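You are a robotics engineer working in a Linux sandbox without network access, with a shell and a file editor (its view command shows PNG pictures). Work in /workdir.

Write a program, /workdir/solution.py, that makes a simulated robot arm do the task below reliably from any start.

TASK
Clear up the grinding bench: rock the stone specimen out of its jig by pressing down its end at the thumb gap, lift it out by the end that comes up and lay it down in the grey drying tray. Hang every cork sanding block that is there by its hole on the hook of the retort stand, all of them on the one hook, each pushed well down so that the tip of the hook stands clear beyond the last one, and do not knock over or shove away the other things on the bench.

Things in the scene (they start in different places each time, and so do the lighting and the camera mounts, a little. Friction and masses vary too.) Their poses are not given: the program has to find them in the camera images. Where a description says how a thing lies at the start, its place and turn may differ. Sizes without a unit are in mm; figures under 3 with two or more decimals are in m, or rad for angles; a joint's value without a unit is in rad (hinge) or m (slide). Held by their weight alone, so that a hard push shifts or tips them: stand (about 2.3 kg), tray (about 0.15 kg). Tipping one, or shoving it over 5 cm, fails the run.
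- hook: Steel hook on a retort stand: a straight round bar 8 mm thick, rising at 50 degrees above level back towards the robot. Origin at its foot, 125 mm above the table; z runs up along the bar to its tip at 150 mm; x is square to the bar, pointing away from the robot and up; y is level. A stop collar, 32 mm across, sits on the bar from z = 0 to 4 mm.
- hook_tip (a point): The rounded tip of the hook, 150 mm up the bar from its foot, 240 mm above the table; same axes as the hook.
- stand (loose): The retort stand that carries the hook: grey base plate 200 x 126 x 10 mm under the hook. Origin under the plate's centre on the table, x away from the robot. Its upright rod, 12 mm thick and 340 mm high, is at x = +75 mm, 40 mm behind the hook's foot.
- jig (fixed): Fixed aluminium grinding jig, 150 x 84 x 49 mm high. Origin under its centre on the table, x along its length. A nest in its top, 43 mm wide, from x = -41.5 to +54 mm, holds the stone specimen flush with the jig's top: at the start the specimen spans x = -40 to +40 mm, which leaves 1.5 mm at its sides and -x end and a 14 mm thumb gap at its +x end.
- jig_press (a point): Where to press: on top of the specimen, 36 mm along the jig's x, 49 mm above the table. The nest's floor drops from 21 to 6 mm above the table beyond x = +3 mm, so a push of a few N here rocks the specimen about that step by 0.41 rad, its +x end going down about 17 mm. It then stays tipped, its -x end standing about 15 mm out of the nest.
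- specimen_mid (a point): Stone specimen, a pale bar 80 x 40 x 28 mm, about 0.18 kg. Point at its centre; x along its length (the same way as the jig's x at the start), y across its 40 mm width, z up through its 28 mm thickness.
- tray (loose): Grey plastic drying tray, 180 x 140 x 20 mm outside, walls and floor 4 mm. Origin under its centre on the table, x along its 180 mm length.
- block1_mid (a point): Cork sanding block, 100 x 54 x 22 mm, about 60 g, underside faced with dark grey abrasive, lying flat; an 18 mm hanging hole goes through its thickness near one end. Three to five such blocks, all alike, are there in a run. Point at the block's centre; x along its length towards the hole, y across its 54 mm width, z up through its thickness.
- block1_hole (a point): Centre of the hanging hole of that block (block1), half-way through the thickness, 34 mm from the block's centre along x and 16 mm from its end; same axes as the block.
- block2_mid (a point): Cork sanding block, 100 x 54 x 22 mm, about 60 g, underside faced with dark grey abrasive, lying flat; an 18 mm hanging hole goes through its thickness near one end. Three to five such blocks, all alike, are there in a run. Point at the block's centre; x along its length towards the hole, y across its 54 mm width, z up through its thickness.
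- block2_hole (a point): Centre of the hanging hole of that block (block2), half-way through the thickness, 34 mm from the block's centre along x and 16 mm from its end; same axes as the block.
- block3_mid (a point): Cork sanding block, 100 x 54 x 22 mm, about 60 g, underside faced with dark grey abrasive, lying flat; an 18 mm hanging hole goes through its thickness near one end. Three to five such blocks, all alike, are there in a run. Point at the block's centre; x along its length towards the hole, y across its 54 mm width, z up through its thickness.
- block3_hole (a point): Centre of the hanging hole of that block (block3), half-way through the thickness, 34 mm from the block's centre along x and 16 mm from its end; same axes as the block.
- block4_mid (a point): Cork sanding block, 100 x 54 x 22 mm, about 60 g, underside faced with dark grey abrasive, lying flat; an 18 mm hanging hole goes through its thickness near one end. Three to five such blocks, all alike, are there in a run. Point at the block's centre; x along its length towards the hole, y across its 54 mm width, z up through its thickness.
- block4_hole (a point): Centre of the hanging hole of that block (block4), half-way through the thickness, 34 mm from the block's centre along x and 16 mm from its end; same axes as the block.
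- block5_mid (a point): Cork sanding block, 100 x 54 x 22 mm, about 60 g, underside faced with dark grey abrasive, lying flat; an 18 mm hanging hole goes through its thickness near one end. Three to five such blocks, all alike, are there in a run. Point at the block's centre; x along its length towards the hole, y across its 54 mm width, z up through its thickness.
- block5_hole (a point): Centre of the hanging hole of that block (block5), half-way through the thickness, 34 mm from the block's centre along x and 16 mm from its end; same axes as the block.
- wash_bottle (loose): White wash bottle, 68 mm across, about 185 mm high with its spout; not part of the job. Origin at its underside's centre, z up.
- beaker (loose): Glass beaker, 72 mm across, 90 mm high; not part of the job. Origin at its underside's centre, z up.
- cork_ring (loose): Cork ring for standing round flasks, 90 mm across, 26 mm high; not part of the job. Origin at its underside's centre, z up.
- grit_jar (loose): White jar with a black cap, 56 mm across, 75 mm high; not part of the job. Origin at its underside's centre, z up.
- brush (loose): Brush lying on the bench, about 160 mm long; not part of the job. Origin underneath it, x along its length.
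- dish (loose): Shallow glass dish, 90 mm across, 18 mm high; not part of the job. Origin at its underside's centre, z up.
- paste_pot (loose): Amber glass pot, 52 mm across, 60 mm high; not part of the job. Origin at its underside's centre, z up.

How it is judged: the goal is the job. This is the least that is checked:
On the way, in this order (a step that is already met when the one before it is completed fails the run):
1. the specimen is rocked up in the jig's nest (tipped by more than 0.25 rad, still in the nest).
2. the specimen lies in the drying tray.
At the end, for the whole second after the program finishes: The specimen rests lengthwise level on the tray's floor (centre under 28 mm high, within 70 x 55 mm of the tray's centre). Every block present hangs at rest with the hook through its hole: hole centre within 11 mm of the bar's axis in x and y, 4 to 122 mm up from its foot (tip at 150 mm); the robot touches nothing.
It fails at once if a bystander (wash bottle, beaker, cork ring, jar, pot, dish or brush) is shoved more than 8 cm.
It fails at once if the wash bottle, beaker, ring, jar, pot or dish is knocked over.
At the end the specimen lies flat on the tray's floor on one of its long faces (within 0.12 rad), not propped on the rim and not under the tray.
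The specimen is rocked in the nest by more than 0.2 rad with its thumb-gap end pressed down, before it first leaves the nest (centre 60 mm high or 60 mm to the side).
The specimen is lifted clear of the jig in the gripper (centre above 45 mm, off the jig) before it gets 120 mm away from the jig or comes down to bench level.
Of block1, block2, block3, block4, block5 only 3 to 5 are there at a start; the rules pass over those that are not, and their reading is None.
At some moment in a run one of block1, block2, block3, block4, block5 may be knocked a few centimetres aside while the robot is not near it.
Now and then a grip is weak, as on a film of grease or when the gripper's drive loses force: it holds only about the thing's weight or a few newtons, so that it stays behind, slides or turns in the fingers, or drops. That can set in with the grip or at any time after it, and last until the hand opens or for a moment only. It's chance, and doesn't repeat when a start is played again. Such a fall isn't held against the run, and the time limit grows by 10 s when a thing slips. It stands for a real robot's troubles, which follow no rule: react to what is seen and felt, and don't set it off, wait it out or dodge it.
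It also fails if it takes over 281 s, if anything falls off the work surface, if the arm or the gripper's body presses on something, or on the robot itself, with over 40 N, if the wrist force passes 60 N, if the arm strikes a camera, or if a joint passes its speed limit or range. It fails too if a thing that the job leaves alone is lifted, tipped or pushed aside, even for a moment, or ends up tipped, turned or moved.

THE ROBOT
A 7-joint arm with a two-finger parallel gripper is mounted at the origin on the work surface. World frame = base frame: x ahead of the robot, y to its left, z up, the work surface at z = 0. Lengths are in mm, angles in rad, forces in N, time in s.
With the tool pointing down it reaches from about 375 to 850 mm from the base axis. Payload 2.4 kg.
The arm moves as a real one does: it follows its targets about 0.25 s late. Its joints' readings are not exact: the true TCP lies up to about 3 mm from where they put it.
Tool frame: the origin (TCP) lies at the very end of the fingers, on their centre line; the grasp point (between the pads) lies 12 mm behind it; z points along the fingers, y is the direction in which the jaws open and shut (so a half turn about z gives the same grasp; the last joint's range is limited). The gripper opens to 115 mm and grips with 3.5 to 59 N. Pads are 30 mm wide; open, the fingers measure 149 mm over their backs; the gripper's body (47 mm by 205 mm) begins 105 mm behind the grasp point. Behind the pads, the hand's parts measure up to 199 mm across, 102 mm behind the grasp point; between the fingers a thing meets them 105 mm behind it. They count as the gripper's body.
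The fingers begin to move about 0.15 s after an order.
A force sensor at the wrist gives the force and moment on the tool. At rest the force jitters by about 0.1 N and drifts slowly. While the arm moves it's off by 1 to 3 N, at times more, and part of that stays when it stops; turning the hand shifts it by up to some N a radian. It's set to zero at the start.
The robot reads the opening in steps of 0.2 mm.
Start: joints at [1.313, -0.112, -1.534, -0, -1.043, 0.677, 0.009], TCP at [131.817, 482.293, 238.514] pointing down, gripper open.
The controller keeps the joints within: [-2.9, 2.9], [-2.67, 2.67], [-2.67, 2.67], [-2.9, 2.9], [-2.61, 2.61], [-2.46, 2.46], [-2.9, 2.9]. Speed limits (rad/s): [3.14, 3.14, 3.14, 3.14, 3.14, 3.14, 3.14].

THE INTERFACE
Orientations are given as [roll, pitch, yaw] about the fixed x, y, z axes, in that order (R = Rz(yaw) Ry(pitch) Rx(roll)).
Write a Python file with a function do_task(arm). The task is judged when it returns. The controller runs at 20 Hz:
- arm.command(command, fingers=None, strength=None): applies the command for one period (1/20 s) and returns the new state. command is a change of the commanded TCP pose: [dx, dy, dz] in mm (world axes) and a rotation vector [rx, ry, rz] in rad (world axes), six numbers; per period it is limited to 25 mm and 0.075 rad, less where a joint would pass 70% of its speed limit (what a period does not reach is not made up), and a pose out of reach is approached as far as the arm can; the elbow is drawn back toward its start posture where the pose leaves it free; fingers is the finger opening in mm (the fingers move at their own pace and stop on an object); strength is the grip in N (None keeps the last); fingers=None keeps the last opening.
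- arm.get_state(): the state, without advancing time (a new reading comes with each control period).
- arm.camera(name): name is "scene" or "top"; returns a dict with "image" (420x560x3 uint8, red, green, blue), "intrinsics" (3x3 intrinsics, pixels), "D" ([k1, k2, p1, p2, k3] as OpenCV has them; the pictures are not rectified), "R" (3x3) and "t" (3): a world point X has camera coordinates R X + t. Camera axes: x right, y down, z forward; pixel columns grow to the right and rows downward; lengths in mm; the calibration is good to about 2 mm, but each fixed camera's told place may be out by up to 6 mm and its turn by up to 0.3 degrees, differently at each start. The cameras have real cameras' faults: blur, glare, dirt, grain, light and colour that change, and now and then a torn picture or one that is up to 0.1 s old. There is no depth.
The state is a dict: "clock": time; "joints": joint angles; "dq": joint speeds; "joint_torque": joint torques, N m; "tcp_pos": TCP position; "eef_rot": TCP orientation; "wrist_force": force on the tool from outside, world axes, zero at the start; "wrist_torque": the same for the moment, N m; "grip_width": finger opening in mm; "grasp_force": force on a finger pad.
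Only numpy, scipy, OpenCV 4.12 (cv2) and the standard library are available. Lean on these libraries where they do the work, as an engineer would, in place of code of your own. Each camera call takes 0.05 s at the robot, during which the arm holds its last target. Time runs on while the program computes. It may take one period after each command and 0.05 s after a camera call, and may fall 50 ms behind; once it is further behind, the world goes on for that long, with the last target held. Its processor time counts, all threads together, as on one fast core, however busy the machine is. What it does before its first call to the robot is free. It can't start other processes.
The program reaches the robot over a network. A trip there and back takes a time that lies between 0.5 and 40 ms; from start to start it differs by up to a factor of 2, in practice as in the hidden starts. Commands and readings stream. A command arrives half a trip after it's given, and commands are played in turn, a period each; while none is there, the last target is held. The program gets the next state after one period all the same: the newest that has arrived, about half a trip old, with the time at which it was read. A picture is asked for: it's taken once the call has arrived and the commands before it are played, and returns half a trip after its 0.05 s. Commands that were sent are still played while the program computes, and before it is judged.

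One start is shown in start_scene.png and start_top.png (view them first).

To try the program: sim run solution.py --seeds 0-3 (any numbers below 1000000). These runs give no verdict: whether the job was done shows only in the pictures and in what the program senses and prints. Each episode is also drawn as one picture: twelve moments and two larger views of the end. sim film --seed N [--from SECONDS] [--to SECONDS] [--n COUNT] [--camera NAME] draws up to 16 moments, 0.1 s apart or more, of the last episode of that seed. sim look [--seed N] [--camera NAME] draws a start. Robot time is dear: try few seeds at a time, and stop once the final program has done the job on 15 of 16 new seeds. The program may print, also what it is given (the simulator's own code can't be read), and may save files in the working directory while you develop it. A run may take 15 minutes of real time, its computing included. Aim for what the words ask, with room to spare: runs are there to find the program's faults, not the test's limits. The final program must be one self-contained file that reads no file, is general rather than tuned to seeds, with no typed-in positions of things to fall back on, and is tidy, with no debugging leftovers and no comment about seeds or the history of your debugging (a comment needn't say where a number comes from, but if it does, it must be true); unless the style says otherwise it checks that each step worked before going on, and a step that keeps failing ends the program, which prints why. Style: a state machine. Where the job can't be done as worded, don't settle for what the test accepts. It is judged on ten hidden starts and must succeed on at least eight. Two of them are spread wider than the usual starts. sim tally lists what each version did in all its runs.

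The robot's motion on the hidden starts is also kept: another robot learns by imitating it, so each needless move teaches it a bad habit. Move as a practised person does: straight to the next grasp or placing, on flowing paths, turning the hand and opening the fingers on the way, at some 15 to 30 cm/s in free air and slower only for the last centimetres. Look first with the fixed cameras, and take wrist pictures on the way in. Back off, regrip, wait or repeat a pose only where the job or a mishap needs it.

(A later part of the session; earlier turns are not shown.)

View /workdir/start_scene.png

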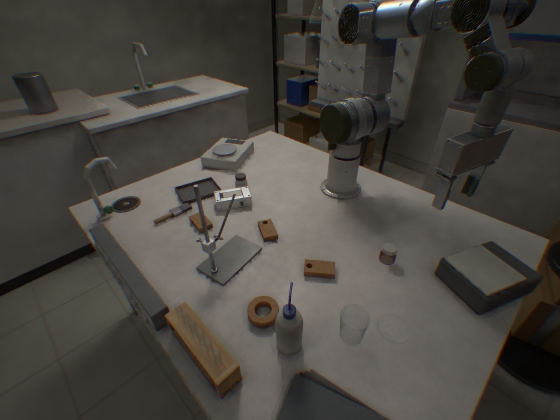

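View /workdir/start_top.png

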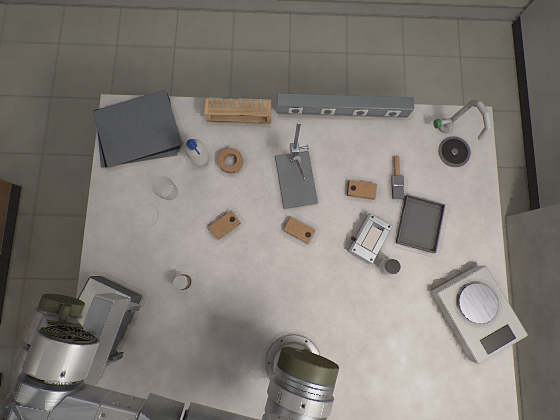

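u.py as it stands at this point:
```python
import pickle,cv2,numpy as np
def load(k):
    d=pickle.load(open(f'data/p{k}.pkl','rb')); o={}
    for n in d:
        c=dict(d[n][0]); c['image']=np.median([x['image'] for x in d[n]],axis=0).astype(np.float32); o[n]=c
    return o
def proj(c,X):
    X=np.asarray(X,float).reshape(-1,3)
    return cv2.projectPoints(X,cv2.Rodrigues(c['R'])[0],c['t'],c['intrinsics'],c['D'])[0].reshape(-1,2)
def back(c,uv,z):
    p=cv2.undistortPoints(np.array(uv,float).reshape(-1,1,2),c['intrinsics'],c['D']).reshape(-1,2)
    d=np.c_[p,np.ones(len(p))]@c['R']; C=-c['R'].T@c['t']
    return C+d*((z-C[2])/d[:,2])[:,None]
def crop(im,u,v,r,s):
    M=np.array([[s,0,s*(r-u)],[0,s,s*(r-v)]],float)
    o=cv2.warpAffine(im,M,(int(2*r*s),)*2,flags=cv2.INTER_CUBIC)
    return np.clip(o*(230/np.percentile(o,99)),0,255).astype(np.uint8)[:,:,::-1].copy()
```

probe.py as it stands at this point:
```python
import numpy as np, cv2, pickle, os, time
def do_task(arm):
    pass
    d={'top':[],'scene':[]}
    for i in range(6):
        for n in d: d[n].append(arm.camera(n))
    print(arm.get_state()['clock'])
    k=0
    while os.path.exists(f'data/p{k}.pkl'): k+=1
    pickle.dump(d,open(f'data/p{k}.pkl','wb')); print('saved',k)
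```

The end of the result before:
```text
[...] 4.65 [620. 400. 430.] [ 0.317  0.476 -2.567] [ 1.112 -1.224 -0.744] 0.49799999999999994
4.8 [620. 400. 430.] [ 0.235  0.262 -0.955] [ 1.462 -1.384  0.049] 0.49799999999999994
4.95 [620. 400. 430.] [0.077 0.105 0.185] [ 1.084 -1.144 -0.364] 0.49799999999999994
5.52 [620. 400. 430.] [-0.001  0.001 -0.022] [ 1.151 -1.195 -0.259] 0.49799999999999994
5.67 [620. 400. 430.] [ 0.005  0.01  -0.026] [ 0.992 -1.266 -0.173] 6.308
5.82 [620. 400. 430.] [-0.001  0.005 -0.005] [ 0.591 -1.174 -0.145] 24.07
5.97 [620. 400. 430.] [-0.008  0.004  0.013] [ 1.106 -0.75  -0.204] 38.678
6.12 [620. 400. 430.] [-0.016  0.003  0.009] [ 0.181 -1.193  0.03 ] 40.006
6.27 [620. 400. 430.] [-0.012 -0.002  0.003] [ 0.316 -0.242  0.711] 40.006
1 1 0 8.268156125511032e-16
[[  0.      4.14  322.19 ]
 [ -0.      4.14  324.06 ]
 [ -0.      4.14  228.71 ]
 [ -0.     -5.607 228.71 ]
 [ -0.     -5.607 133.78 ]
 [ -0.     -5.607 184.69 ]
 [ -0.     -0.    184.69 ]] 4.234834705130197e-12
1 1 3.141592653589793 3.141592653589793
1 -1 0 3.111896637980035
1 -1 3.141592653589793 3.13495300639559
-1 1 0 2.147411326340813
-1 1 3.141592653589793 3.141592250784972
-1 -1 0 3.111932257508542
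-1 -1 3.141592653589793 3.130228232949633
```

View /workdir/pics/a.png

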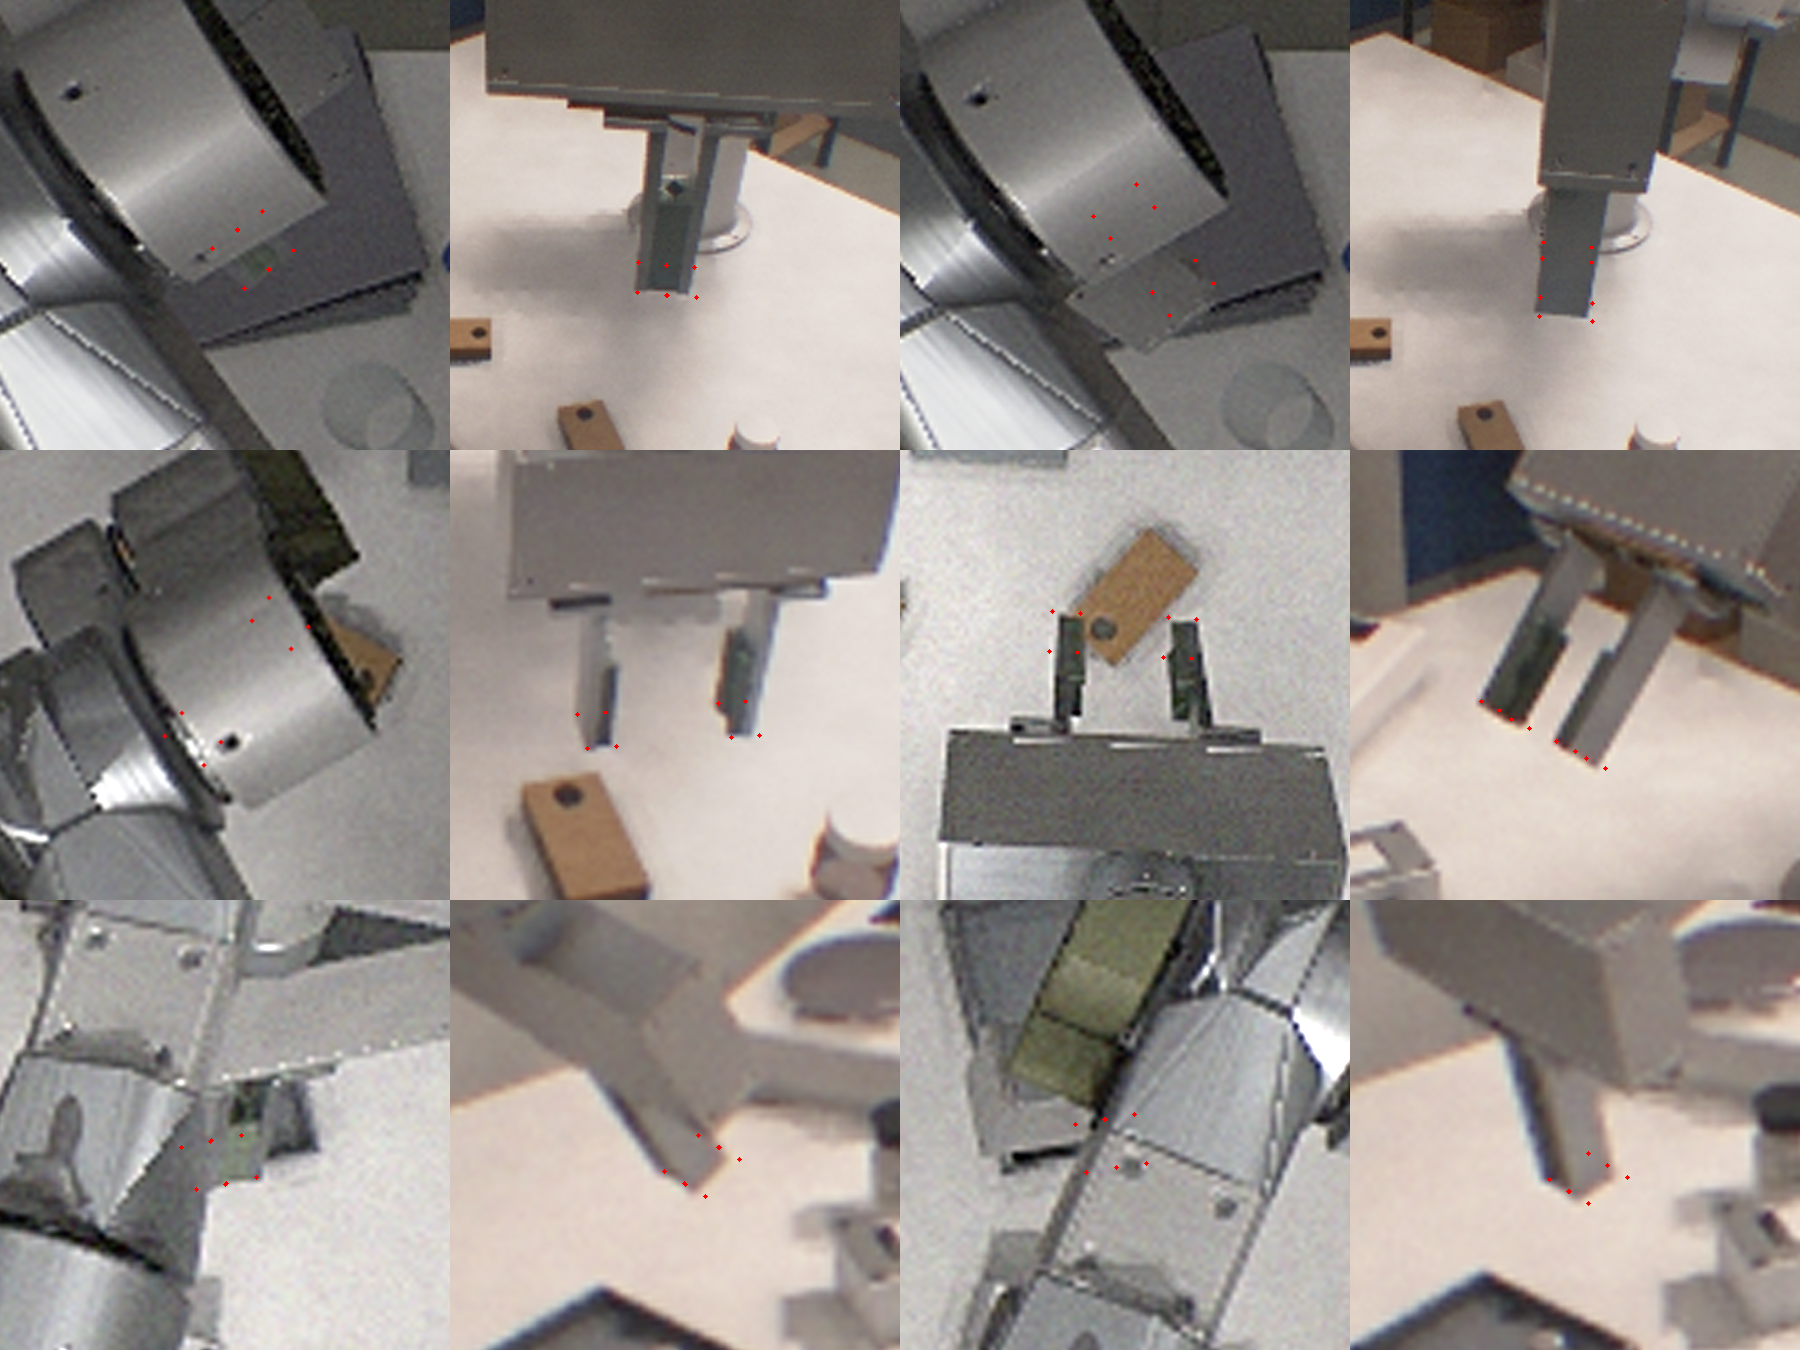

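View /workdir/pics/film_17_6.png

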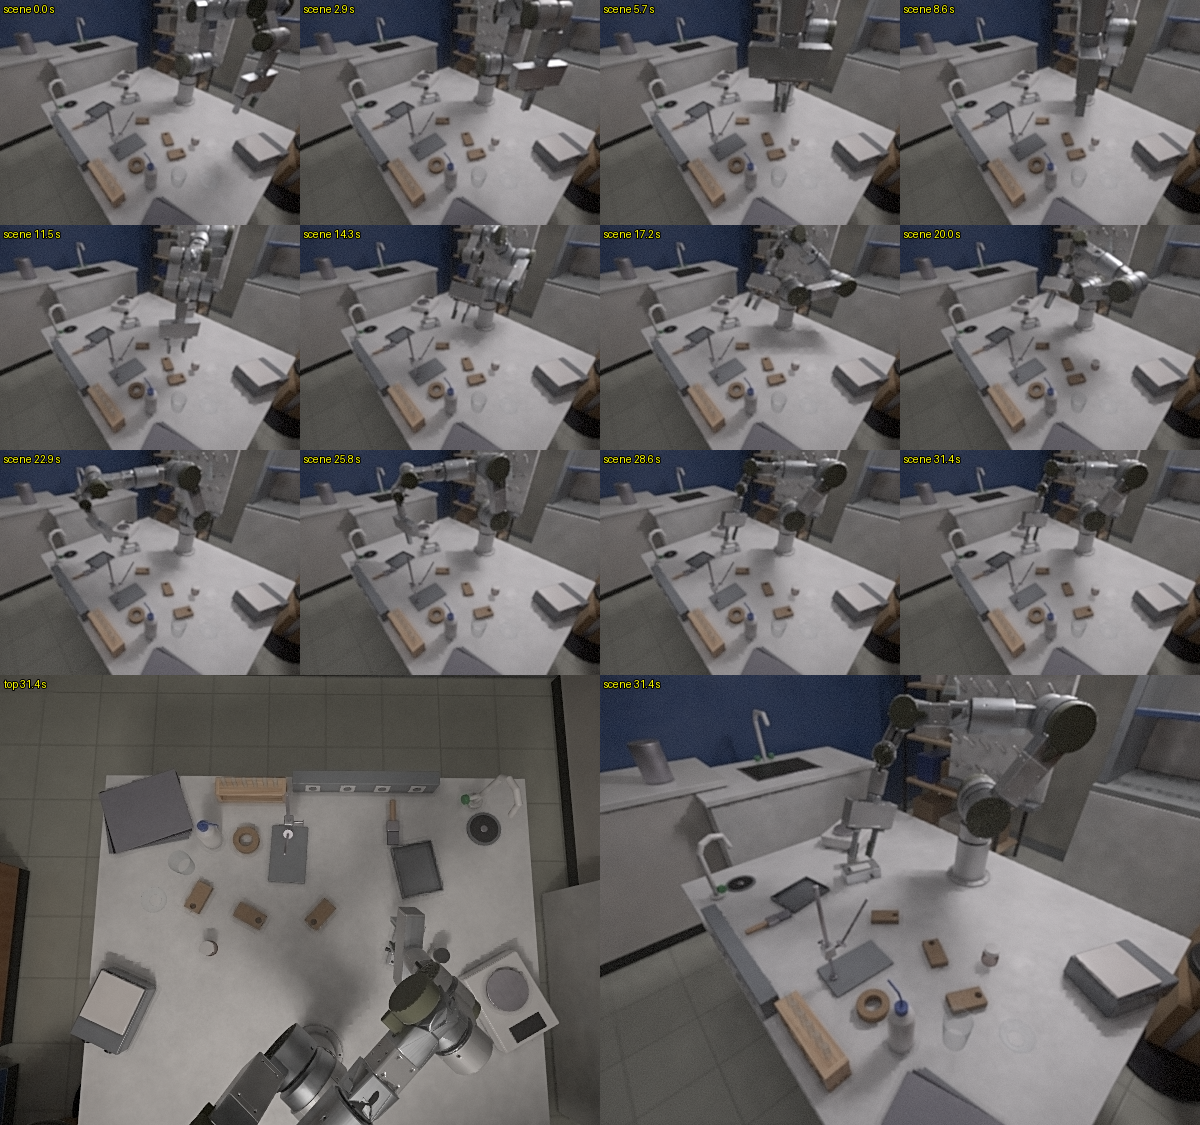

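```bash
cd /workdir; cat > a.py <<'E'
from u import *
import time
np.set_printoptions(suppress=True,precision=4,linewidth=200)
bad=[]
for k in range(16):
    d=pickle.load(open(f'data/p{k}.pkl','rb')); o=load(k); out=[]
    for n in d:
        im=o[n]['image']; hp=lambda a: cv2.GaussianBlur(a,(0,0),1)-cv2.GaussianBlur(a,(0,0),3)
        t=time.time()
        for ch in(0,2):
            W=cv2.findTransformECC(hp(im[...,1]),hp(im[...,ch]),np.eye(2,3,dtype=np.float32),cv2.MOTION_AFFINE,(3,8,1e-4),None,1)[1]; out.append((W[0,0]+W[1,1])/2-1)
        e=[np.abs(x['image']-im).mean() for x in d[n]]; out.append(np.round(e,1)); out.append(np.round([x['image'].mean() for x in d[n]]))
        if max(e)>2*np.median(e): bad.append(d[n][int(np.argmax(e))]['image'][:,:,::-1])
    print(k,*[np.round(x,4) for x in out],o['scene']['D'][:2],o['top']['D'][:2],o['top']['intrinsics'][0,0])
print(len(bad))
if bad: cv2.imwrite('pics/a.png',np.hstack(bad[:3]))
E
python3 a.py; sim run probe.py --seeds 16-47 | grep -E "saved" | awk '{printf $2" "}'
```

```text
0 1e-04 -0.0013 [0.7 0.8 0.8 0.7 0.7 0.7] [115. 115. 115. 115. 115. 115.] 0.0049 -0.0049 [7.6 3.5 4.  6.7 4.  3.4] [132. 133. 132. 134. 133. 132.] [ 0.003  -0.0001] [-0.  0.] 360.955
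1 0.0002 -0.0012 [0.7 0.7 0.7 0.7 0.7 0.7] [112. 112. 112. 112. 112. 112.] 0.005 -0.005 [2.  2.  2.1 2.  2.  1.9] [109. 109. 109. 108. 108. 108.] [ 0.003  -0.0001] [-0.  0.] 360.955
2 1e-04 -0.0013 [2.8 2.5 2.4 2.4 2.6 2.8] [82. 82. 82. 82. 82. 82.] 0.005 -0.0049 [1.8 1.1 0.6 0.6 1.1 1.7] [122. 122. 122. 122. 122. 121.] [ 0.003  -0.0001] [-0.  0.] 360.955
3 1e-04 -0.0013 [1.1 1.1 1.1 1.1 1.1 1.1] [105. 105. 105. 105. 105. 105.] 0.005 -0.0049 [1.8 1.8 1.9 1.9 1.8 1.8] [124. 124. 124. 123. 123. 123.] [ 0.003  -0.0001] [-0.  0.] 360.955
4 0.0003 -0.0012 [2.9 2.  1.1 1.1 2.  2.8] [93. 93. 93. 93. 93. 93.] 0.0048 -0.005 [3.8 2.5 1.3 1.2 2.5 3.8] [103. 103. 104. 104. 105. 105.] [ 0.003  -0.0001] [-0.  0.] 360.955
5 1e-04 -0.0012 [0.6 0.7 0.7 0.7 0.6 0.6] [112. 112. 112. 112. 112. 112.] 0.005 -0.0049 [3.7 3.7 3.6 3.7 3.7 3.6] [108. 108. 107. 108. 107. 108.] [ 0.003  -0.0001] [-0.  0.] 360.955
6 0.0002 -0.0012 [3.5 3.2 2.9 3.  3.2 3.5] [89. 89. 90. 90. 90. 90.] 0.005 -0.0049 [2.  1.9 2.  1.9 1.9 2. ] [120. 120. 120. 120. 120. 120.] [ 0.003  -0.0001] [-0.  0.] 360.955
7 0.0002 -0.0013 [0.8 0.7 0.7 0.7 0.8 0.8] [103. 103. 103. 103. 103. 103.] 0.005 -0.0049 [0.6 0.4 0.2 0.2 0.4 0.5] [77. 77. 77. 77. 78. 78.] [ 0.003  -0.0001] [-0.  0.] 360.955
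8 1e-04 -0.0012 [3.4 2.4 1.3 1.3 2.3 3.4] [76. 76. 76. 76. 76. 75.] 0.0049 -0.005 [0.3 0.2 0.3 0.2 0.2 0.2] [127. 127. 127. 127. 127. 127.] [ 0.003  -0.0001] [-0.  0.] 360.955
9 0.0002 -0.0012 [5.2 5.2 5.2 5.2 5.2 5.2] [148. 148. 148. 148. 148. 148.] 0.0049 -0.0051 [0.7 0.6 0.6 0.7 0.6 0.6] [105. 105. 105. 105. 105. 105.] [ 0.003  -0.0001] [-0.  0.] 360.955
10 0.0002 -0.0012 [1.1 1.2 1.2 1.1 1.1 1.2] [120. 120. 120. 120. 120. 120.] 0.005 -0.005 [0.7 0.6 0.7 0.6 0.6 0.6] [110. 110. 110. 110. 110. 110.] [ 0.003  -0.0001] [-0.  0.] 360.955
11 0.0002 -0.0013 [13.6  9.1  4.3  4.3  8.9 13.3] [160. 160. 161. 162. 163. 163.] 0.0048 -0.0048 [0.2 0.2 0.2 0.2 0.2 0.2] [89. 89. 89. 89. 89. 89.] [ 0.003  -0.0001] [-0.  0.] 360.955
12 0.0002 -0.0013 [1.1 1.2 1.1 1.1 1.1 1.1] [116. 116. 116. 116. 116. 116.] 0.0049 -0.0048 [0.5 0.6 0.3 0.4 0.6 0.4] [130. 130. 130. 130. 130. 130.] [ 0.003  -0.0001] [-0.  0.] 360.955
13 1e-04 -0.0013 [2.7 2.7 2.7 2.7 2.7 2.7] [84. 84. 84. 84. 84. 84.] 0.0049 -0.0049 [0.8 0.7 0.8 0.8 0.7 0.8] [134. 134. 134. 134. 134. 134.] [ 0.003  -0.0001] [-0.  0.] 360.955
14 0.0002 -0.0013 [5.9 3.6 1.2 4.8 4.7 1.2] [100. 101. 100. 100. 101. 101.] 0.0049 -0.0048 [8.3 5.9 3.1 6.9 7.2 3.2] [117. 118. 118. 118. 118. 118.] [ 0.003  -0.0001] [-0.  0.] 360.955
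15 0.0002 -0.0013 [0.8 0.9 0.8 0.8 0.9 0.9] [104. 104. 104. 104. 104. 104.] 0.0048 -0.005 [0.4 0.4 1.  0.5 0.3 0.8] [88. 88. 88. 88. 88. 89.] [ 0.003  -0.0001] [-0.  0.] 360.955
1
19 18 16 17 20 21 23 22 24 25 26 27 28 29 30 31 32 33 34 35 36 37 38 39 40 41 43 42 45 44 46 47
```

```bash
cd /workdir; mkdir -p src; cat > src/a_head.py <<'E'
"""Clear the grinding bench: hang the cork blocks on the hook, move the specimen to the tray.

Lengths are in mm, angles in rad, forces in N, times in s.
"""
import itertools
from collections import namedtuple

import cv2
import numpy as np
from scipy.ndimage import map_coordinates, uniform_filter1d
from scipy.optimize import least_squares, minimize
from scipy.spatial.transform import Rotation
from scipy.special import expit

cv2.setNumThreads(1)

# ---------------------------------------------------------------- the things

BLOCK_HALF = np.array([50.0, 27.0, 11.0])
HOLE_X, HOLE_RADIUS = 34.0, 9.0
SPECIMEN_HALF = np.array([40.0, 20.0, 14.0])
PLATE_HALF = np.array([100.0, 63.0, 5.0])
TRAY_HALF = np.array([90.0, 70.0, 10.0])
TRAY_FLOOR = 4.0
JIG_HALF = np.array([75.0, 42.0, 24.5])
JIG_TOP = 49.0
JIG_BOLTS = np.array([[64.0, 32.0], [64.0, -32.0], [-64.0, 32.0], [-64.0, -32.0]])
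ROD_X, ROD_HEIGHT = 75.0, 340.0
HOOK_FOOT = np.array([35.0, 0.0, 125.0])
HOOK_LEAN = np.radians(40.0)
HOOK_LENGTH = 150.0
COLLAR_TOP = 4.0
UP = np.array([0.0, 0.0, 1.0])


def turn(x=0.0, y=0.0, z=0.0):
    """Rotation matrix of a rotation vector."""
    return cv2.Rodrigues(np.array([x, y, z], float))[0]


def wrap(angle):
    return (angle + np.pi) % (2 * np.pi) - np.pi


class Frame:
    """A rigid pose. Calling it maps points from its own axes to the parent's."""

    def __init__(self, p=(0.0, 0.0, 0.0), R=np.eye(3)):
        self.p, self.R = np.array(p, float), R

    @staticmethod
    def level(x, y, yaw, z=0.0):
        return Frame((x, y, z), turn(z=yaw))

    def __call__(self, points):
        return np.asarray(points, float) @ self.R.T + self.p

    def __mul__(self, other):
        return Frame(self(other.p), self.R @ other.R)

    def inverse(self):
        return Frame(-self.R.T @ self.p, self.R.T)

    def moved(self, shift):
        return Frame(self.p + shift, self.R)

    @property
    def yaw(self):
        return np.arctan2(self.R[1, 0], self.R[0, 0])


HOOK_IN_STAND = Frame(HOOK_FOOT, turn(y=-HOOK_LEAN))
CORNER_SIGNS = np.array(list(itertools.product((-1, 1), repeat=3)), float)
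E
cat > src/b_vision.py <<'E'


# ---------------------------------------------------------------- cameras

# Magnification of the red, green and blue image (colour fringes), measured for each lens.
CHANNEL_SCALE = {"top": (1.0002, 1.0, 0.9988), "scene": (1.005, 1.0, 0.995)}
BLUR = 0.45                 # width of an edge in a picture, as the scale of a logistic, pixels
BENCH_X, BENCH_Y = (150.0, 900.0), (-700.0, 700.0)


class Camera:
    """A fixed camera as a pinhole, with a correction to its told pose."""

    def __init__(self, name, shot):
        self.name = name
        self.K = np.array(shot["intrinsics"], float)
        self.told_R = np.array(shot["R"], float)
        self.told_centre = -self.told_R.T @ np.array(shot["t"], float)
        self.size = shot["image"].shape[1::-1]
        self.maps = [cv2.initUndistortRectifyMap(self.K * [scale, scale, 1], np.array(shot["D"], float),
                                                 None, self.K, self.size, cv2.CV_16SC2)
                     for scale in CHANNEL_SCALE[name]]
        self.correct(np.zeros(6))

    def correct(self, error):
        self.centre = self.told_centre + error[:3]
        self.P = self.K @ turn(*error[3:]) @ self.told_R

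    def project(self, points):
        q = (np.asarray(points) - self.centre) @ self.P.T
        return q[..., :2] / q[..., 2:]

    def on_plane(self, pixel, z):
        ray = np.linalg.solve(self.P, [pixel[0], pixel[1], 1.0])
        return self.centre + ray * (z - self.centre[2]) / ray[2]

    def pixels_per_mm(self, point):
        return self.K[0, 0] / ((point - self.centre) @ self.P[2])


class Picture:
    """An undistorted picture, its colours taken relative to those of the bench around."""

    def __init__(self, camera, images):
        self.camera = camera
        if len(images) == 3:
            a, b, c = images
            image = np.maximum(np.minimum(a, b), np.minimum(np.maximum(a, b), c))   # the median
        else:
            image = images[0]
        channels = [cv2.remap(channel, *maps, cv2.INTER_CUBIC, borderMode=cv2.BORDER_REPLICATE)
                    for channel, maps in zip(cv2.split(image), camera.maps)]
        red, green, blue = (self._relative(channel) for channel in channels)
        self.shade = green
        self.cork = red - blue
        self.log = np.log(channels[1].astype(np.float32) + 8)

    def _relative(self, channel):
        small = cv2.resize(channel, None, fx=0.125, fy=0.125, interpolation=cv2.INTER_AREA)
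        around = cv2.GaussianBlur(cv2.medianBlur(small, 13).astype(np.float32), (0, 0), 1.5)
        return (channel.astype(np.float32) + 4) / cv2.resize(around + 4, self.camera.size)


class PlanView:
    """A picture resampled on a level plane over the bench; columns run along x, rows along y."""

    def __init__(self, picture, image, z, cell=3.0):
        self.cell = cell
        self.origin = np.array([BENCH_X[0], BENCH_Y[0]])
        camera = picture.camera
        to_ray = np.column_stack([[cell, 0, 0], [0, cell, 0], np.append(self.origin, z) - camera.centre])
        size = (int(np.ptp(BENCH_X) / cell), int(np.ptp(BENCH_Y) / cell))
        self.image = cv2.warpPerspective(image, camera.P @ to_ray, size, borderMode=cv2.BORDER_REPLICATE,
                                         flags=cv2.INTER_CUBIC | cv2.WARP_INVERSE_MAP)

    def sample(self, image, points):
        at = (np.asarray(points)[..., :2] - self.origin) / self.cell
        return map_coordinates(image, [at[..., 1], at[..., 0]], order=1, mode="nearest")

    def search(self, evidence, yaws):
        """Best level pose of a pattern. evidence(yaw) lists (image, points); all must agree."""
        rim = int(125 / self.cell)
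        rows, columns = self.image.shape
        best = (-np.inf, None)
        for yaw in yaws:
            score = None
            for image, points in evidence(yaw):
                steps = np.rint(points @ turn(z=yaw)[:2, :2].T / self.cell).astype(int) + rim
                part = sum(image[v:rows - 2 * rim + v, u:columns - 2 * rim + u] for u, v in steps) / len(steps)
                score = part if score is None else np.minimum(score, part)
            _, value, _, where = cv2.minMaxLoc(score)
            if value > best[0]:
                best = (value, Frame.level(*(self.origin + (np.array(where) + rim) * self.cell), yaw))
        return best


# ---------------------------------------------------------------- jig, tray, stand, bottle

def find_dark_rectangle(picture, half, yaws, away_from=None):
    view = PlanView(picture, picture.log, half[2])
    smooth = cv2.GaussianBlur(view.image, (0, 0), 1.0)
    gx, gy = (cv2.Sobel(smooth, cv2.CV_32F, *d, scale=1 / 8) for d in ((1, 0), (0, 1)))
    if away_from is not None:
        outline = (away_from.frame(CORNER_SIGNS[[0, 2, 6, 4]] * (away_from.half + 8))[:, :2] - view.origin)
        for g in (gx, gy):
            cv2.fillConvexPoly(g, np.rint(outline / view.cell).astype(np.int32), 0)
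    spread = np.linspace(-0.8, 0.8, 6)

    def evidence(yaw):
        c, s = float(np.cos(yaw)), float(np.sin(yaw))
        for axis, slope in enumerate((c * gx + s * gy, c * gy - s * gx)):
            for side in (-1, 1):
                points = np.column_stack([np.full(len(spread), side), spread])[:, ::1 - 2 * axis] * half[:2]
                yield np.clip(side * slope, -0.02, 0.12), points

    return view.search(evidence, yaws)


def find_jig(picture):
    """The jig by the four dark bolts in its top; its +x end is the one with the dark thumb gap."""
    view = PlanView(picture, picture.log, JIG_TOP, cell=2.5)
    smooth = cv2.GaussianBlur(view.image, (0, 0), 0.8)
    dots = None
    for bar in (np.ones((1, 7)), np.ones((7, 1)), np.eye(5), np.eye(5)[::-1]):
        dip = cv2.morphologyEx(smooth, cv2.MORPH_BLACKHAT, bar.astype(np.uint8))
        dots = dip if dots is None else np.minimum(dots, dip)
    wide = cv2.dilate(dots, np.ones((2, 2), np.uint8))
    score, rough = view.search(lambda yaw: [(wide, bolt[None]) for bolt in JIG_BOLTS],
                               np.arange(-np.pi / 2, np.pi / 2, 0.04))
    blobs = cv2.GaussianBlur(view.image, (0, 0), 1.2) - cv2.GaussianBlur(view.image, (0, 0), 2.2)
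    bolts = np.column_stack([JIG_BOLTS, np.zeros(4)])
    x, y, yaw = minimize(lambda v: view.sample(blobs, Frame.level(v[0], v[1], v[2] / 70)(bolts)).sum(),
                         [*rough.p[:2], rough.yaw * 70], method="Powell", options={"xtol": 0.02}).x
    gap = np.array([[u, v, 0] for u in (45, 48, 51, 54) for v in (-15, -7, 0, 7, 15)])
    ends = [Frame.level(x, y, wrap(yaw / 70 + half_turn)) for half_turn in (0, np.pi)]
    return score, min(ends, key=lambda jig: view.sample(view.image, jig(gap)).mean())


Edge = namedtuple("Edge", "camera point normal seen")


def measure_edge(picture, frame, a, b, reach, radius=0.0, inside=None):
    """Where the model line a-b lies in the picture, square to itself, searched within reach pixels.

    It is the outline of something dark if a point inside is given, else the axis of a round bar.
    """
    camera = picture.camera
    middle = (a + b) / 2
    start, centre, end = camera.project(frame([a, middle, b]))
    normal = np.array([end[1] - start[1], start[0] - end[0]]) / np.linalg.norm(end - start)
    if inside is not None and normal @ (camera.project(frame(inside)) - centre) > 0:
        normal = -normal
    offsets = np.arange(-reach, reach + 0.01, 0.1)

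    def profile(shift):
        at = np.linspace(start, end, 9)[:, None] + (offsets + shift)[:, None] * normal
        return map_coordinates(picture.shade, [at[..., 1], at[..., 0]], order=1, mode="nearest").mean(0)

    if inside is None:
        r = radius * camera.pixels_per_mm(frame(middle))
        left, right = profile(-r - 0.6) - profile(-r + 0.6), profile(r + 0.6) - profile(r - 0.6)
        response = np.sqrt(np.maximum(left * right, 0))
    else:
        response = profile(0.6) - profile(-0.6)
    best = np.argmax(uniform_filter1d(response, 5))
    if response[best] > 0.04 and 0 < best < len(offsets) - 1:
        return Edge(camera, middle, normal, centre + offsets[best] * normal)


def pieces(a, b, count):
    points = np.linspace(a, b, count + 1)
    return zip(points[:-1], points[1:])


def outline_edges(picture, frame, half, reach):
    """Edges along the outline of a dark, low box that stands on the bench."""
    eye = frame.inverse()(picture.camera.centre)
    edges = []
    for axis, side in itertools.product((0, 1), (-1, 1)):
        middle = np.array([0, 0, 0.0 if side * eye[axis] > half[axis] else 2 * half[2]])
        middle[axis] = side * half[axis]
        along = np.eye(3)[1 - axis] * half * 0.9
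        edges += [measure_edge(picture, frame, a, b, reach, inside=half * UP)
                  for a, b in pieces(middle - along, middle + along, 5)]
    return [edge for edge in edges if edge]


def stand_edges(picture, stand, reach):
    bars = [(6.0, [ROD_X, 0, 170], [ROD_X, 0, ROD_HEIGHT - 8]),
            (4.0, HOOK_IN_STAND(UP * 40), HOOK_IN_STAND(UP * (HOOK_LENGTH - 5)))]
    edges = [measure_edge(picture, stand, a, b, reach, radius)
             for radius, foot, top in bars for a, b in pieces(foot, top, 4)]
    return [edge for edge in edges if edge] + outline_edges(picture, stand, PLATE_HALF, reach)


def edge_errors(edges, frame):
    errors = []
    for camera, group in itertools.groupby(edges, lambda edge: edge.camera):
        _, points, normals, seen = zip(*group)
        errors.append(((camera.project(frame(points)) - seen) * normals).sum(1))
    return np.concatenate(errors)


def fit_edges(edges, frame):
    fit = least_squares(lambda v: edge_errors(edges, Frame.level(*v)), [*frame.p[:2], frame.yaw],
                        loss="cauchy", f_scale=0.5, x_scale=[1, 1, 0.01], max_nfev=15)
    return Frame.level(*fit.x)


def find_bottle(picture):
    """The wash bottle's axis and the end of its spout, from the blue of its cap."""
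    view = PlanView(picture, -picture.cork / (picture.shade + 0.3), 150.0)
    blue = cv2.GaussianBlur(view.image, (0, 0), 0.8)
    _, peak, _, cap = cv2.minMaxLoc(cv2.GaussianBlur(blue, (0, 0), 3))
    if peak < 0.15:
        return None
    labels = cv2.connectedComponents(cv2.dilate((blue > 0.4 * peak).astype(np.uint8), np.ones((3, 3))))[1]
    cells = np.argwhere((labels == labels[cap[::-1]]) & (blue > 0.4 * peak))[:, ::-1]
    spout = cells[np.argmax(np.linalg.norm(cells - cap, axis=1))]
    cap, spout = (np.append(view.origin + np.array(cell) * view.cell, 150.0) for cell in (cap, spout))
    return cap, picture.camera.on_plane(picture.camera.project(spout), 180.0)


# ---------------------------------------------------------------- blocks

Box = namedtuple("Box", "frame half")

FACE_NORMALS = np.array([[0, 0, 1], [0, 0, -1], [1, 0, 0], [-1, 0, 0], [0, 1, 0], [0, -1, 0]], float)
FACE_CORNERS = np.array([[1, 5, 7, 3], [0, 2, 6, 4], [4, 6, 7, 5], [0, 1, 3, 2], [2, 3, 7, 6], [0, 4, 5, 1]])


def box_cover(camera, frame, half, pixels, hole):
    """The share of each pixel that each face of a box covers; last, that of the hole's mouth."""
    eye = frame.inverse()(camera.centre)
    facing = np.flatnonzero(FACE_NORMALS @ eye > np.abs(FACE_NORMALS) @ half)
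    quads = camera.project(frame(CORNER_SIGNS * half))[FACE_CORNERS[facing]]
    sides = np.roll(quads, -1, 1) - quads
    inward = sides[..., ::-1] * [1, -1] / (np.linalg.norm(sides, axis=2, keepdims=True) * BLUR + 1e-9)
    within = expit((inward @ pixels.T - (inward * quads).sum(2, keepdims=True)).astype(np.float32))
    cover = np.zeros((7, len(pixels)), np.float32)
    cover[facing] = np.prod(np.maximum(within[:, :2] + within[:, 2:] - 1, 0), axis=1)
    if hole and len(facing) and facing[0] < 2:
        mouth = np.array([HOLE_X, 0, half[2] * np.sign(eye[2])]) + HOLE_RADIUS * np.diag([1, 1, 0])
        x, y, centre = camera.project(frame(mouth))
        axes = np.column_stack([x - centre, y - centre])
        away = pixels - centre + 1e-3
        radii = np.linalg.norm(away @ np.linalg.pinv(axes).T, axis=1)
        cover[6] = cover[facing[0]] * expit(np.linalg.norm(away, axis=1) * (1 / radii - 1) / BLUR)
        cover[facing[0]] -= cover[6]
    return cover


def silhouette(camera, boxes, grow=0):
    mask = np.zeros(camera.size[::-1], np.uint8)
    for box in boxes:
        corners = np.rint(camera.project(box.frame(CORNER_SIGNS * box.half))).astype(np.int32)
        cv2.fillConvexPoly(mask, cv2.convexHull(corners), 1)
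    return cv2.dilate(mask, np.ones((2 * grow + 1,) * 2, np.uint8)) > 0


# How a kind of box shows in a picture: which channel, and the usual level of its faces and hole.
Look = namedtuple("Look", "half channel levels hole")
CORK_BLOCK = Look(BLOCK_HALF, "cork", np.array([1, 0, 0.7, 0.7, 0.7, 0.7, 0.25]), True)


class Patch:
    """The pixels around a box in one picture, to be compared with a drawing of the box."""

    def __init__(self, picture, look, frame, hidden=None, margin=4):
        self.camera, self.look = picture.camera, look
        mask = silhouette(self.camera, [Box(frame, look.half)], margin)
        whole = mask.sum()
        if hidden is not None:
            mask &= ~hidden
        self.in_view = mask.sum() / max(whole, 1)
        self.pixels = np.argwhere(mask)[:, ::-1].astype(float)
        self.values = getattr(picture, look.channel)[mask]
        self.spread = max(self.values.std(), 0.03) if len(self.values) else 1.0

    def errors(self, frame):
        """Picture less drawing. The faces' levels are fitted, and drawn towards the usual ones."""
        cover = box_cover(self.camera, frame, self.look.half, self.pixels, self.look.hole)
        terms = np.vstack([cover, self.look.levels @ cover, np.ones(len(self.pixels))])
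        normal = terms @ terms.T + np.diag([6.0] * 7 + [1e-3] * 2)
        self.weights = np.linalg.solve(normal, terms @ self.values)
        return (self.weights @ terms - self.values) / self.spread

    def match(self, frame):
        """The share of the patch's variance that the drawing explains."""
        errors = self.errors(frame)
        return 1 - np.mean(errors ** 2) / np.var(self.values / self.spread) if self.weights[7] > 0.05 else 0.0


def fit_box(patches, place, scales, rounds=10):
    """Fit the numbers v of the pose place(v), from zero; scales says how far each is expected to go."""
    def errors(u):
        frame = place(u * scales)
        return np.concatenate([patch.errors(frame) for patch in patches] + [0.3 * u])

    def jacobian(u):
        here = errors(u)
        return np.column_stack([(errors(u + step) - here) / 0.02 for step in 0.02 * np.eye(len(u))])

    scales = np.array(scales, float)
    fit = least_squares(errors, np.zeros(len(scales)), jacobian, loss="soft_l1", f_scale=0.35,
                        max_nfev=rounds, xtol=3e-3, ftol=1e-3)
    return fit.x * scales


def nudged(frame, v):
    """The frame shifted by v[:2] over the bench and turned by v[2] about the vertical."""
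    return Frame(frame.p + [v[0], v[1], 0], turn(z=v[2]) @ frame.R)


def fit_lying(pictures, look, frame, hidden=None, rounds=10):
    """Refine the level pose of a box. Returns how well it matches in each picture, and the pose."""
    patches = [Patch(picture, look, frame, hidden and hidden[picture.camera]) for picture in pictures]
    frame = nudged(frame, fit_box(patches, lambda v: nudged(frame, v), (8, 8, 0.2), rounds))
    return [patch.match(frame) for patch in patches], frame


def slide_template(picture, look, frames, reach, hidden=None):
    """Slide drawings of a box at the given poses by up to reach mm; the best score and pose."""
    camera = picture.camera
    scale = camera.pixels_per_mm(frames[0].p)
    size, slack = int(62 * scale) + 4, int(reach * scale) + 1
    centre = np.rint(camera.project(frames[0].p)).astype(int)
    image = getattr(picture, look.channel)
    if hidden is not None:
        image = np.where(hidden, np.float32(0), image)
    window = cv2.getRectSubPix(image, (2 * (size + slack) + 1,) * 2, tuple(centre.astype(float)))
    pixels = np.mgrid[-size:size + 1, -size:size + 1][::-1].reshape(2, -1).T + centre
    best = (-1.0, frames[0])
    for frame in frames:
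        drawing = look.levels @ box_cover(camera, frame, look.half, pixels, look.hole)
        drawing = drawing.reshape(2 * size + 1, -1).astype(np.float32)
        _, score, _, where = cv2.minMaxLoc(cv2.matchTemplate(window, drawing, cv2.TM_CCOEFF_NORMED))
        if score > best[0]:
            spot = camera.project(frame.p) + np.array(where) - slack
            best = (score, Frame(camera.on_plane(spot, frame.p[2]), frame.R))
    return best


def cork_spots(picture, z, hidden=None):
    """Centres of the cork-coloured areas on the bench that are wide enough to be a block."""
    tint = picture.cork / (picture.shade + 0.3)
    view = PlanView(picture, tint if hidden is None else np.where(hidden, np.float32(0), tint), z)
    mask = (cv2.GaussianBlur(view.image, (0, 0), 1.5) > 0.11).astype(np.uint8)
    depth = cv2.distanceTransform(mask, cv2.DIST_L2, 3) * view.cell
    spots = []
    while len(spots) < 20:
        _, thickness, _, where = cv2.minMaxLoc(depth)
        if thickness < 10:
            break
        spots.append(view.origin + np.array(where) * view.cell)
        cv2.circle(depth, where, int(52 / view.cell), 0, -1)
    return spots


def find_flat_blocks(picture):
    blocks = []
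    for x, y in cork_spots(picture, 2 * BLOCK_HALF[2]):
        frames = [Frame.level(x, y, yaw, BLOCK_HALF[2]) for yaw in np.arange(0, 2 * np.pi, np.pi / 10)]
        score, frame = slide_template(picture, CORK_BLOCK, frames, 30)
        if score < 0.6 or any(np.linalg.norm(frame.p - block.p) < 40 for _, block in blocks):
            continue
        match, frame = max((fit_lying([picture], CORK_BLOCK, nudged(frame, (0, 0, half_turn)))
                            for half_turn in (0, np.pi)), key=lambda fit: fit[0])
        blocks.append((match[0], frame))
    return blocks
E
cat > t1.py <<'E'
import pickle,sys,time
exec(open('src/a_head.py').read()+open('src/b_vision.py').read())
np.set_printoptions(suppress=True,precision=2,linewidth=200)
def pics(k):
    d=pickle.load(open(f'data/p{k}.pkl','rb'))
    return d,[Picture(Camera(n,d[n][0]),[x['image'] for x in d[n][:3]]) for n in('top','scene')]
def draw(im,cam,fr,half,col,s=2):
    c=(cam.project(fr(CORNER_SIGNS*half))+.5)*s-.5
    cv2.polylines(im,[np.rint(c[FACE_CORNERS[0]]*8).astype(np.int32)],True,col,1,cv2.LINE_AA,3)
    cv2.circle(im,tuple(np.rint(((cam.project(fr([half[0]*.68,0,half[2]]))+.5)*s-.5)*8).astype(int)),20,col,1,cv2.LINE_AA,3)
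if __name__=='__main__':
  ims=[]
  for k in range(48):
    T=[time.process_time()]; d,(top,sc)=pics(k);T.append(time.process_time())
    s1,st=find_dark_rectangle(top,PLATE_HALF,np.arange(-1,1.01,.06));
    s2,tr=find_dark_rectangle(top,TRAY_HALF,np.arange(-np.pi/2,np.pi/2,.06),Box(st,PLATE_HALF));T.append(time.process_time())
    s3,jig=find_jig(top);T.append(time.process_time())
    b=find_bottle(top); bl=find_flat_blocks(top);T.append(time.process_time())
    print(k,np.array([s1,s2,s3]),st.p[:2],round(st.yaw,2),'jig',round(jig.yaw,2),np.array([m for m,_ in bl]),np.diff(T),np.linalg.norm(b[0]-b[1]).round())
    im=cv2.resize(d['top'][0]['image'][:,:,::-1],None,fx=1.25,fy=1.25); c=top.camera
    draw(im,c,st.moved(UP*5),PLATE_HALF,(0,0,255),1.25);draw(im,c,tr.moved(UP*10),TRAY_HALF,(0,255,0),1.25);draw(im,c,jig.moved(UP*24.5),JIG_HALF,(255,0,0),1.25)
    for m,f in bl: draw(im,c,f,BLOCK_HALF,(0,255,255) if m>.8 else (255,0,255),1.25)
    cv2.line(im,*[tuple((c.project(x)*1.25).astype(int)) for x in b],(0,0,255),1)
    im=im[130:400,140:600].copy();cv2.putText(im,str(k),(5,25),0,1,(0,255,255),2); ims.append(im)
  for h in range(2): cv2.imwrite(f'pics/a{h}.png',np.vstack([np.hstack(ims[i:i+4]) for i in range(24*h,24*h+24,4)]))
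E
export OMP_NUM_THREADS=1 OPENBLAS_NUM_THREADS=1; python3 t1.py
```

```text
0 [0.04 0.03 0.82] [ 498. -169.] -0.52 jig 0.12 [0.46 0.29 0.99 0.89 0.58] [0.03 0.06 0.03 0.26] 63.0
1 [0.08 0.12 0.51] [663. 122.] 0.2 jig 0.36 [0.25 0.32 0.99 0.99 0.99 0.99 0.99 0.38] [0.03 0.06 0.03 0.34] 60.0
2 [0.08 0.09 0.91] [567. -55.] -0.16 jig -0.25 [0.57 0.36 0.43 0.97 0.98 0.98 0.99] [0.02 0.06 0.02 0.32] 67.0
3 [0.06 0.06 0.75] [ 603. -133.] 0.02 jig -0.11 [0.27 0.53 0.97 0.99 0.99 0.99 0.98 0.38] [0.02 0.06 0.03 0.41] 61.0
4 [0.04 0.03 0.73] [ 474. -160.] -0.22 jig -0.44 [0.42 0.38 0.99 0.99 0.99 0.99 0.99 0.63] [0.02 0.06 0.03 0.4 ] 63.0
5 [0.1  0.12 0.53] [591. 110.] -0.1 jig -0.81 [0.4  0.31 0.99 0.99 0.99 0.97 0.34] [0.02 0.06 0.03 0.34] 61.0
6 [0.09 0.08 0.84] [660.  89.] -0.04 jig -0.28 [0.41 0.35 0.98 0.98 0.97] [0.02 0.06 0.02 0.29] 63.0
7 [0.05 0.03 0.86] [ 366. -214.] -0.28 jig 0.38 [0.57 0.34 0.5  0.99 0.99 0.99 0.99 0.99] [0.02 0.06 0.03 0.43] 65.0
8 [0.09 0.07 0.63] [648. -13.] 0.14 jig -0.16 [0.49 0.35 0.98 0.99 0.99] [0.02 0.07 0.03 0.28] 61.0
9 [0.07 0.1  0.68] [693.   8.] 0.14 jig 0.51 [0.46 0.42 0.98 0.97 0.97 0.97] [0.02 0.07 0.03 0.34] 64.0
10 [0.06 0.12 0.64] [585.  80.] -0.16 jig 0.28 [0.36 0.28 0.99 0.99 0.99] [0.02 0.06 0.03 0.3 ] 61.0
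11 [0.05 0.08 0.51] [642. -10.] -0.04 jig -0.51 [0.5  0.45 0.99 0.99 0.99 0.97 0.34] [0.03 0.07 0.03 0.36] 61.0
12 [0.04 0.05 0.54] [648. 116.] -0.22 jig -0.05 [0.51 0.42 0.99 0.99 0.99] [0.02 0.07 0.03 0.34] 63.0
13 [0.05 0.09 0.56] [615. 161.] -0.1 jig -0.27 [0.48 0.46 0.98 0.98 0.98 0.97] [0.02 0.06 0.02 0.33] 64.0
14 [0.05 0.06 0.43] [630.  71.] 0.14 jig -0.29 [0.54 0.44 0.99 0.99 0.99 0.99 0.99] [0.02 0.07 0.03 0.39] 66.0
15 [0.1  0.07 0.31] [606.  53.] -0.22 jig 0.25 [0.54 0.37 0.5  0.99 0.99 0.99 0.99 0.99] [0.02 0.07 0.03 0.41] 66.0
16 [0.08 0.07 0.8 ] [645.  17.] -0.22 jig 0.4 [0.49 0.46 0.98 0.99 0.99 0.99 0.99] [0.02 0.07 0.03 0.42] 65.0
17 [0.06 0.08 0.52] [678. 113.] -0.16 jig -0.37 [0.49 0.39 0.99 0.98 0.98 0.99 0.99] [0.02 0.07 0.02 0.35] 64.0
18 [0.05 0.12 0.72] [537.  44.] -0.04 jig -0.27 [0.44 0.44 0.99 0.99 0.99 0.99] [0.02 0.07 0.03 0.39] 64.0
19 [0.06 0.07 0.59] [606.   8.] -0.04 jig 0.36 [0.41 0.3  0.35 0.97 0.97 0.98 0.98] [0.02 0.06 0.02 0.39] 64.0
20 [0.08 0.1  0.48] [675. -52.] -0.04 jig -0.04 [0.49 0.28 0.98 0.98 0.99 0.99] [0.02 0.07 0.03 0.42] 62.0
21 [0.04 0.04 0.57] [ 414. -217.] -0.52 jig -0.36 [0.51 0.32 0.39 0.99 0.99 0.99] [0.03 0.07 0.03 0.29] 67.0
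22 [0.07 0.05 0.3 ] [591. 134.] -0.22 jig -0.49 [0.4  0.3  0.51 0.99 0.99 0.99 0.39] [0.02 0.06 0.03 0.41] 63.0
23 [0.06 0.1  0.29] [ 567. -112.] 0.08 jig -0.12 [0.62 0.41 0.56 0.99 0.99 0.99 0.99 0.82] [0.02 0.07 0.03 0.42] 63.0
24 [0.07 0.07 0.82] [537.  71.] 0.02 jig -0.18 [0.36 0.64 0.61 0.99 0.99 0.99] [0.02 0.07 0.03 0.36] 62.0
25 [0.04 0.03 0.64] [ 483. -268.] 0.02 jig -0.03 [0.65 0.38 0.55 0.99 0.98 0.98] [0.02 0.07 0.03 0.37] 64.0
26 [0.08 0.08 0.7 ] [606.  -7.] 0.14 jig -0.14 [0.44 0.39 0.99 0.99 0.99] [0.02 0.07 0.03 0.31] 64.0
27 [0.05 0.05 0.68] [627. 101.] -0.1 jig 0.05 [0.49 0.46 0.37 0.99 0.99 0.99 0.99 0.99] [0.03 0.07 0.03 0.41] 66.0
28 [0.05 0.05 0.74] [663.  11.] -0.22 jig 0.53 [0.56 0.6  0.5  0.98 0.99 0.99 0.98] [0.02 0.06 0.03 0.32] 64.0
29 [0.09 0.09 0.78] [558. -94.] -0.16 jig 0.24 [0.57 0.33 0.48 0.99 0.99 0.99] [0.03 0.08 0.03 0.38] 61.0
30 [0.08 0.09 0.55] [672. -91.] 0.02 jig -0.07 [0.58 0.3  0.99 0.99 0.99] [0.03 0.07 0.03 0.34] 62.0
31 [0.04 0.03 0.58] [ 384. -250.] 0.08 jig -0.15 [0.41 0.35 0.98 0.98 0.97 0.98] [0.03 0.07 0.03 0.34] 64.0
32 [0.06 0.1  0.65] [681.  65.] -0.04 jig 0.5 [0.41 0.46 0.99 0.98 0.99 0.98] [0.02 0.07 0.03 0.33] 63.0
33 [0.04 0.04 0.45] [ 402. -217.] -0.04 jig 0.27 [0.41 0.45 0.99 0.99 0.99 0.98 0.99] [0.02 0.07 0.03 0.44] 62.0
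34 [0.06 0.06 0.78] [678. -61.] 0.14 jig -0.05 [0.59 0.31 0.41 0.99 0.99 0.99 0.99] [0.02 0.07 0.03 0.38] 62.0
35 [0.06 0.06 0.67] [609. -91.] 0.02 jig 0.67 [0.42 0.41 0.99 0.99 0.99 0.99] [0.02 0.07 0.02 0.34] 64.0
36 [0.04 0.04 0.63] [411. -97.] -0.22 jig 0.28 [0.6  0.6  0.4  0.99 0.99 0.99 0.95] [0.03 0.07 0.03 0.29] 61.0
37 [0.06 0.09 0.97] [675.  62.] 0.08 jig -0.24 [0.38 0.25 0.98 0.97 0.99 0.99 0.99] [0.02 0.07 0.02 0.38] 62.0
38 [0.04 0.04 0.53] [ 483. -511.] -0.52 jig 0.04 [0.62 0.39 0.41 0.99 0.99 0.99 0.99 0.99] [0.02 0.07 0.03 0.43] 64.0
39 [0.04 0.03 0.22] [ 480. -487.] -0.22 jig -0.42 [0.64 0.37 0.42 0.99 0.99 0.98 0.94] [0.02 0.07 0.03 0.35] 65.0
40 [0.1  0.12 0.66] [672.  47.] -0.22 jig -0.28 [0.43 0.44 0.99 0.99 0.99 0.99 0.99] [0.02 0.07 0.03 0.45] 63.0
41 [0.04 0.05 0.71] [660.  86.] 0.14 jig 0.28 [0.41 0.55 0.99 0.35 0.99 0.99 0.99 0.97] [0.03 0.07 0.03 0.43] 64.0
42 [0.07 0.1  0.7 ] [564. -16.] 0.14 jig -0.44 [0.42 0.29 0.99 0.99 0.99 0.99] [0.03 0.07 0.03 0.4 ] 62.0
43 [0.04 0.06 0.55] [ 633. -106.] 0.14 jig 0.36 [0.62 0.48 0.99 0.99 0.99 0.99] [0.03 0.07 0.03 0.38] 63.0
44 [0.07 0.07 0.68] [645.   8.] 0.14 jig 0.23 [0.4  0.3  0.98 0.99 0.99] [0.02 0.07 0.03 0.31] 67.0
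45 [0.06 0.07 0.58] [648. 101.] 0.2 jig -0.06 [0.39 0.7  0.99 0.99 0.99 0.99 0.99 0.34] [0.02 0.07 0.03 0.45] 65.0
46 [0.09 0.1  0.51] [612.  32.] 0.02 jig 0.28 [0.42 0.26 0.99 0.98 0.99] [0.03 0.07 0.03 0.32] 65.0
47 [0.04 0.05 0.49] [651.  65.] -0.16 jig 0.04 [0.58 0.39 0.4  0.99 0.99 0.99] [0.03 0.07 0.03 0.27] 64.0
```

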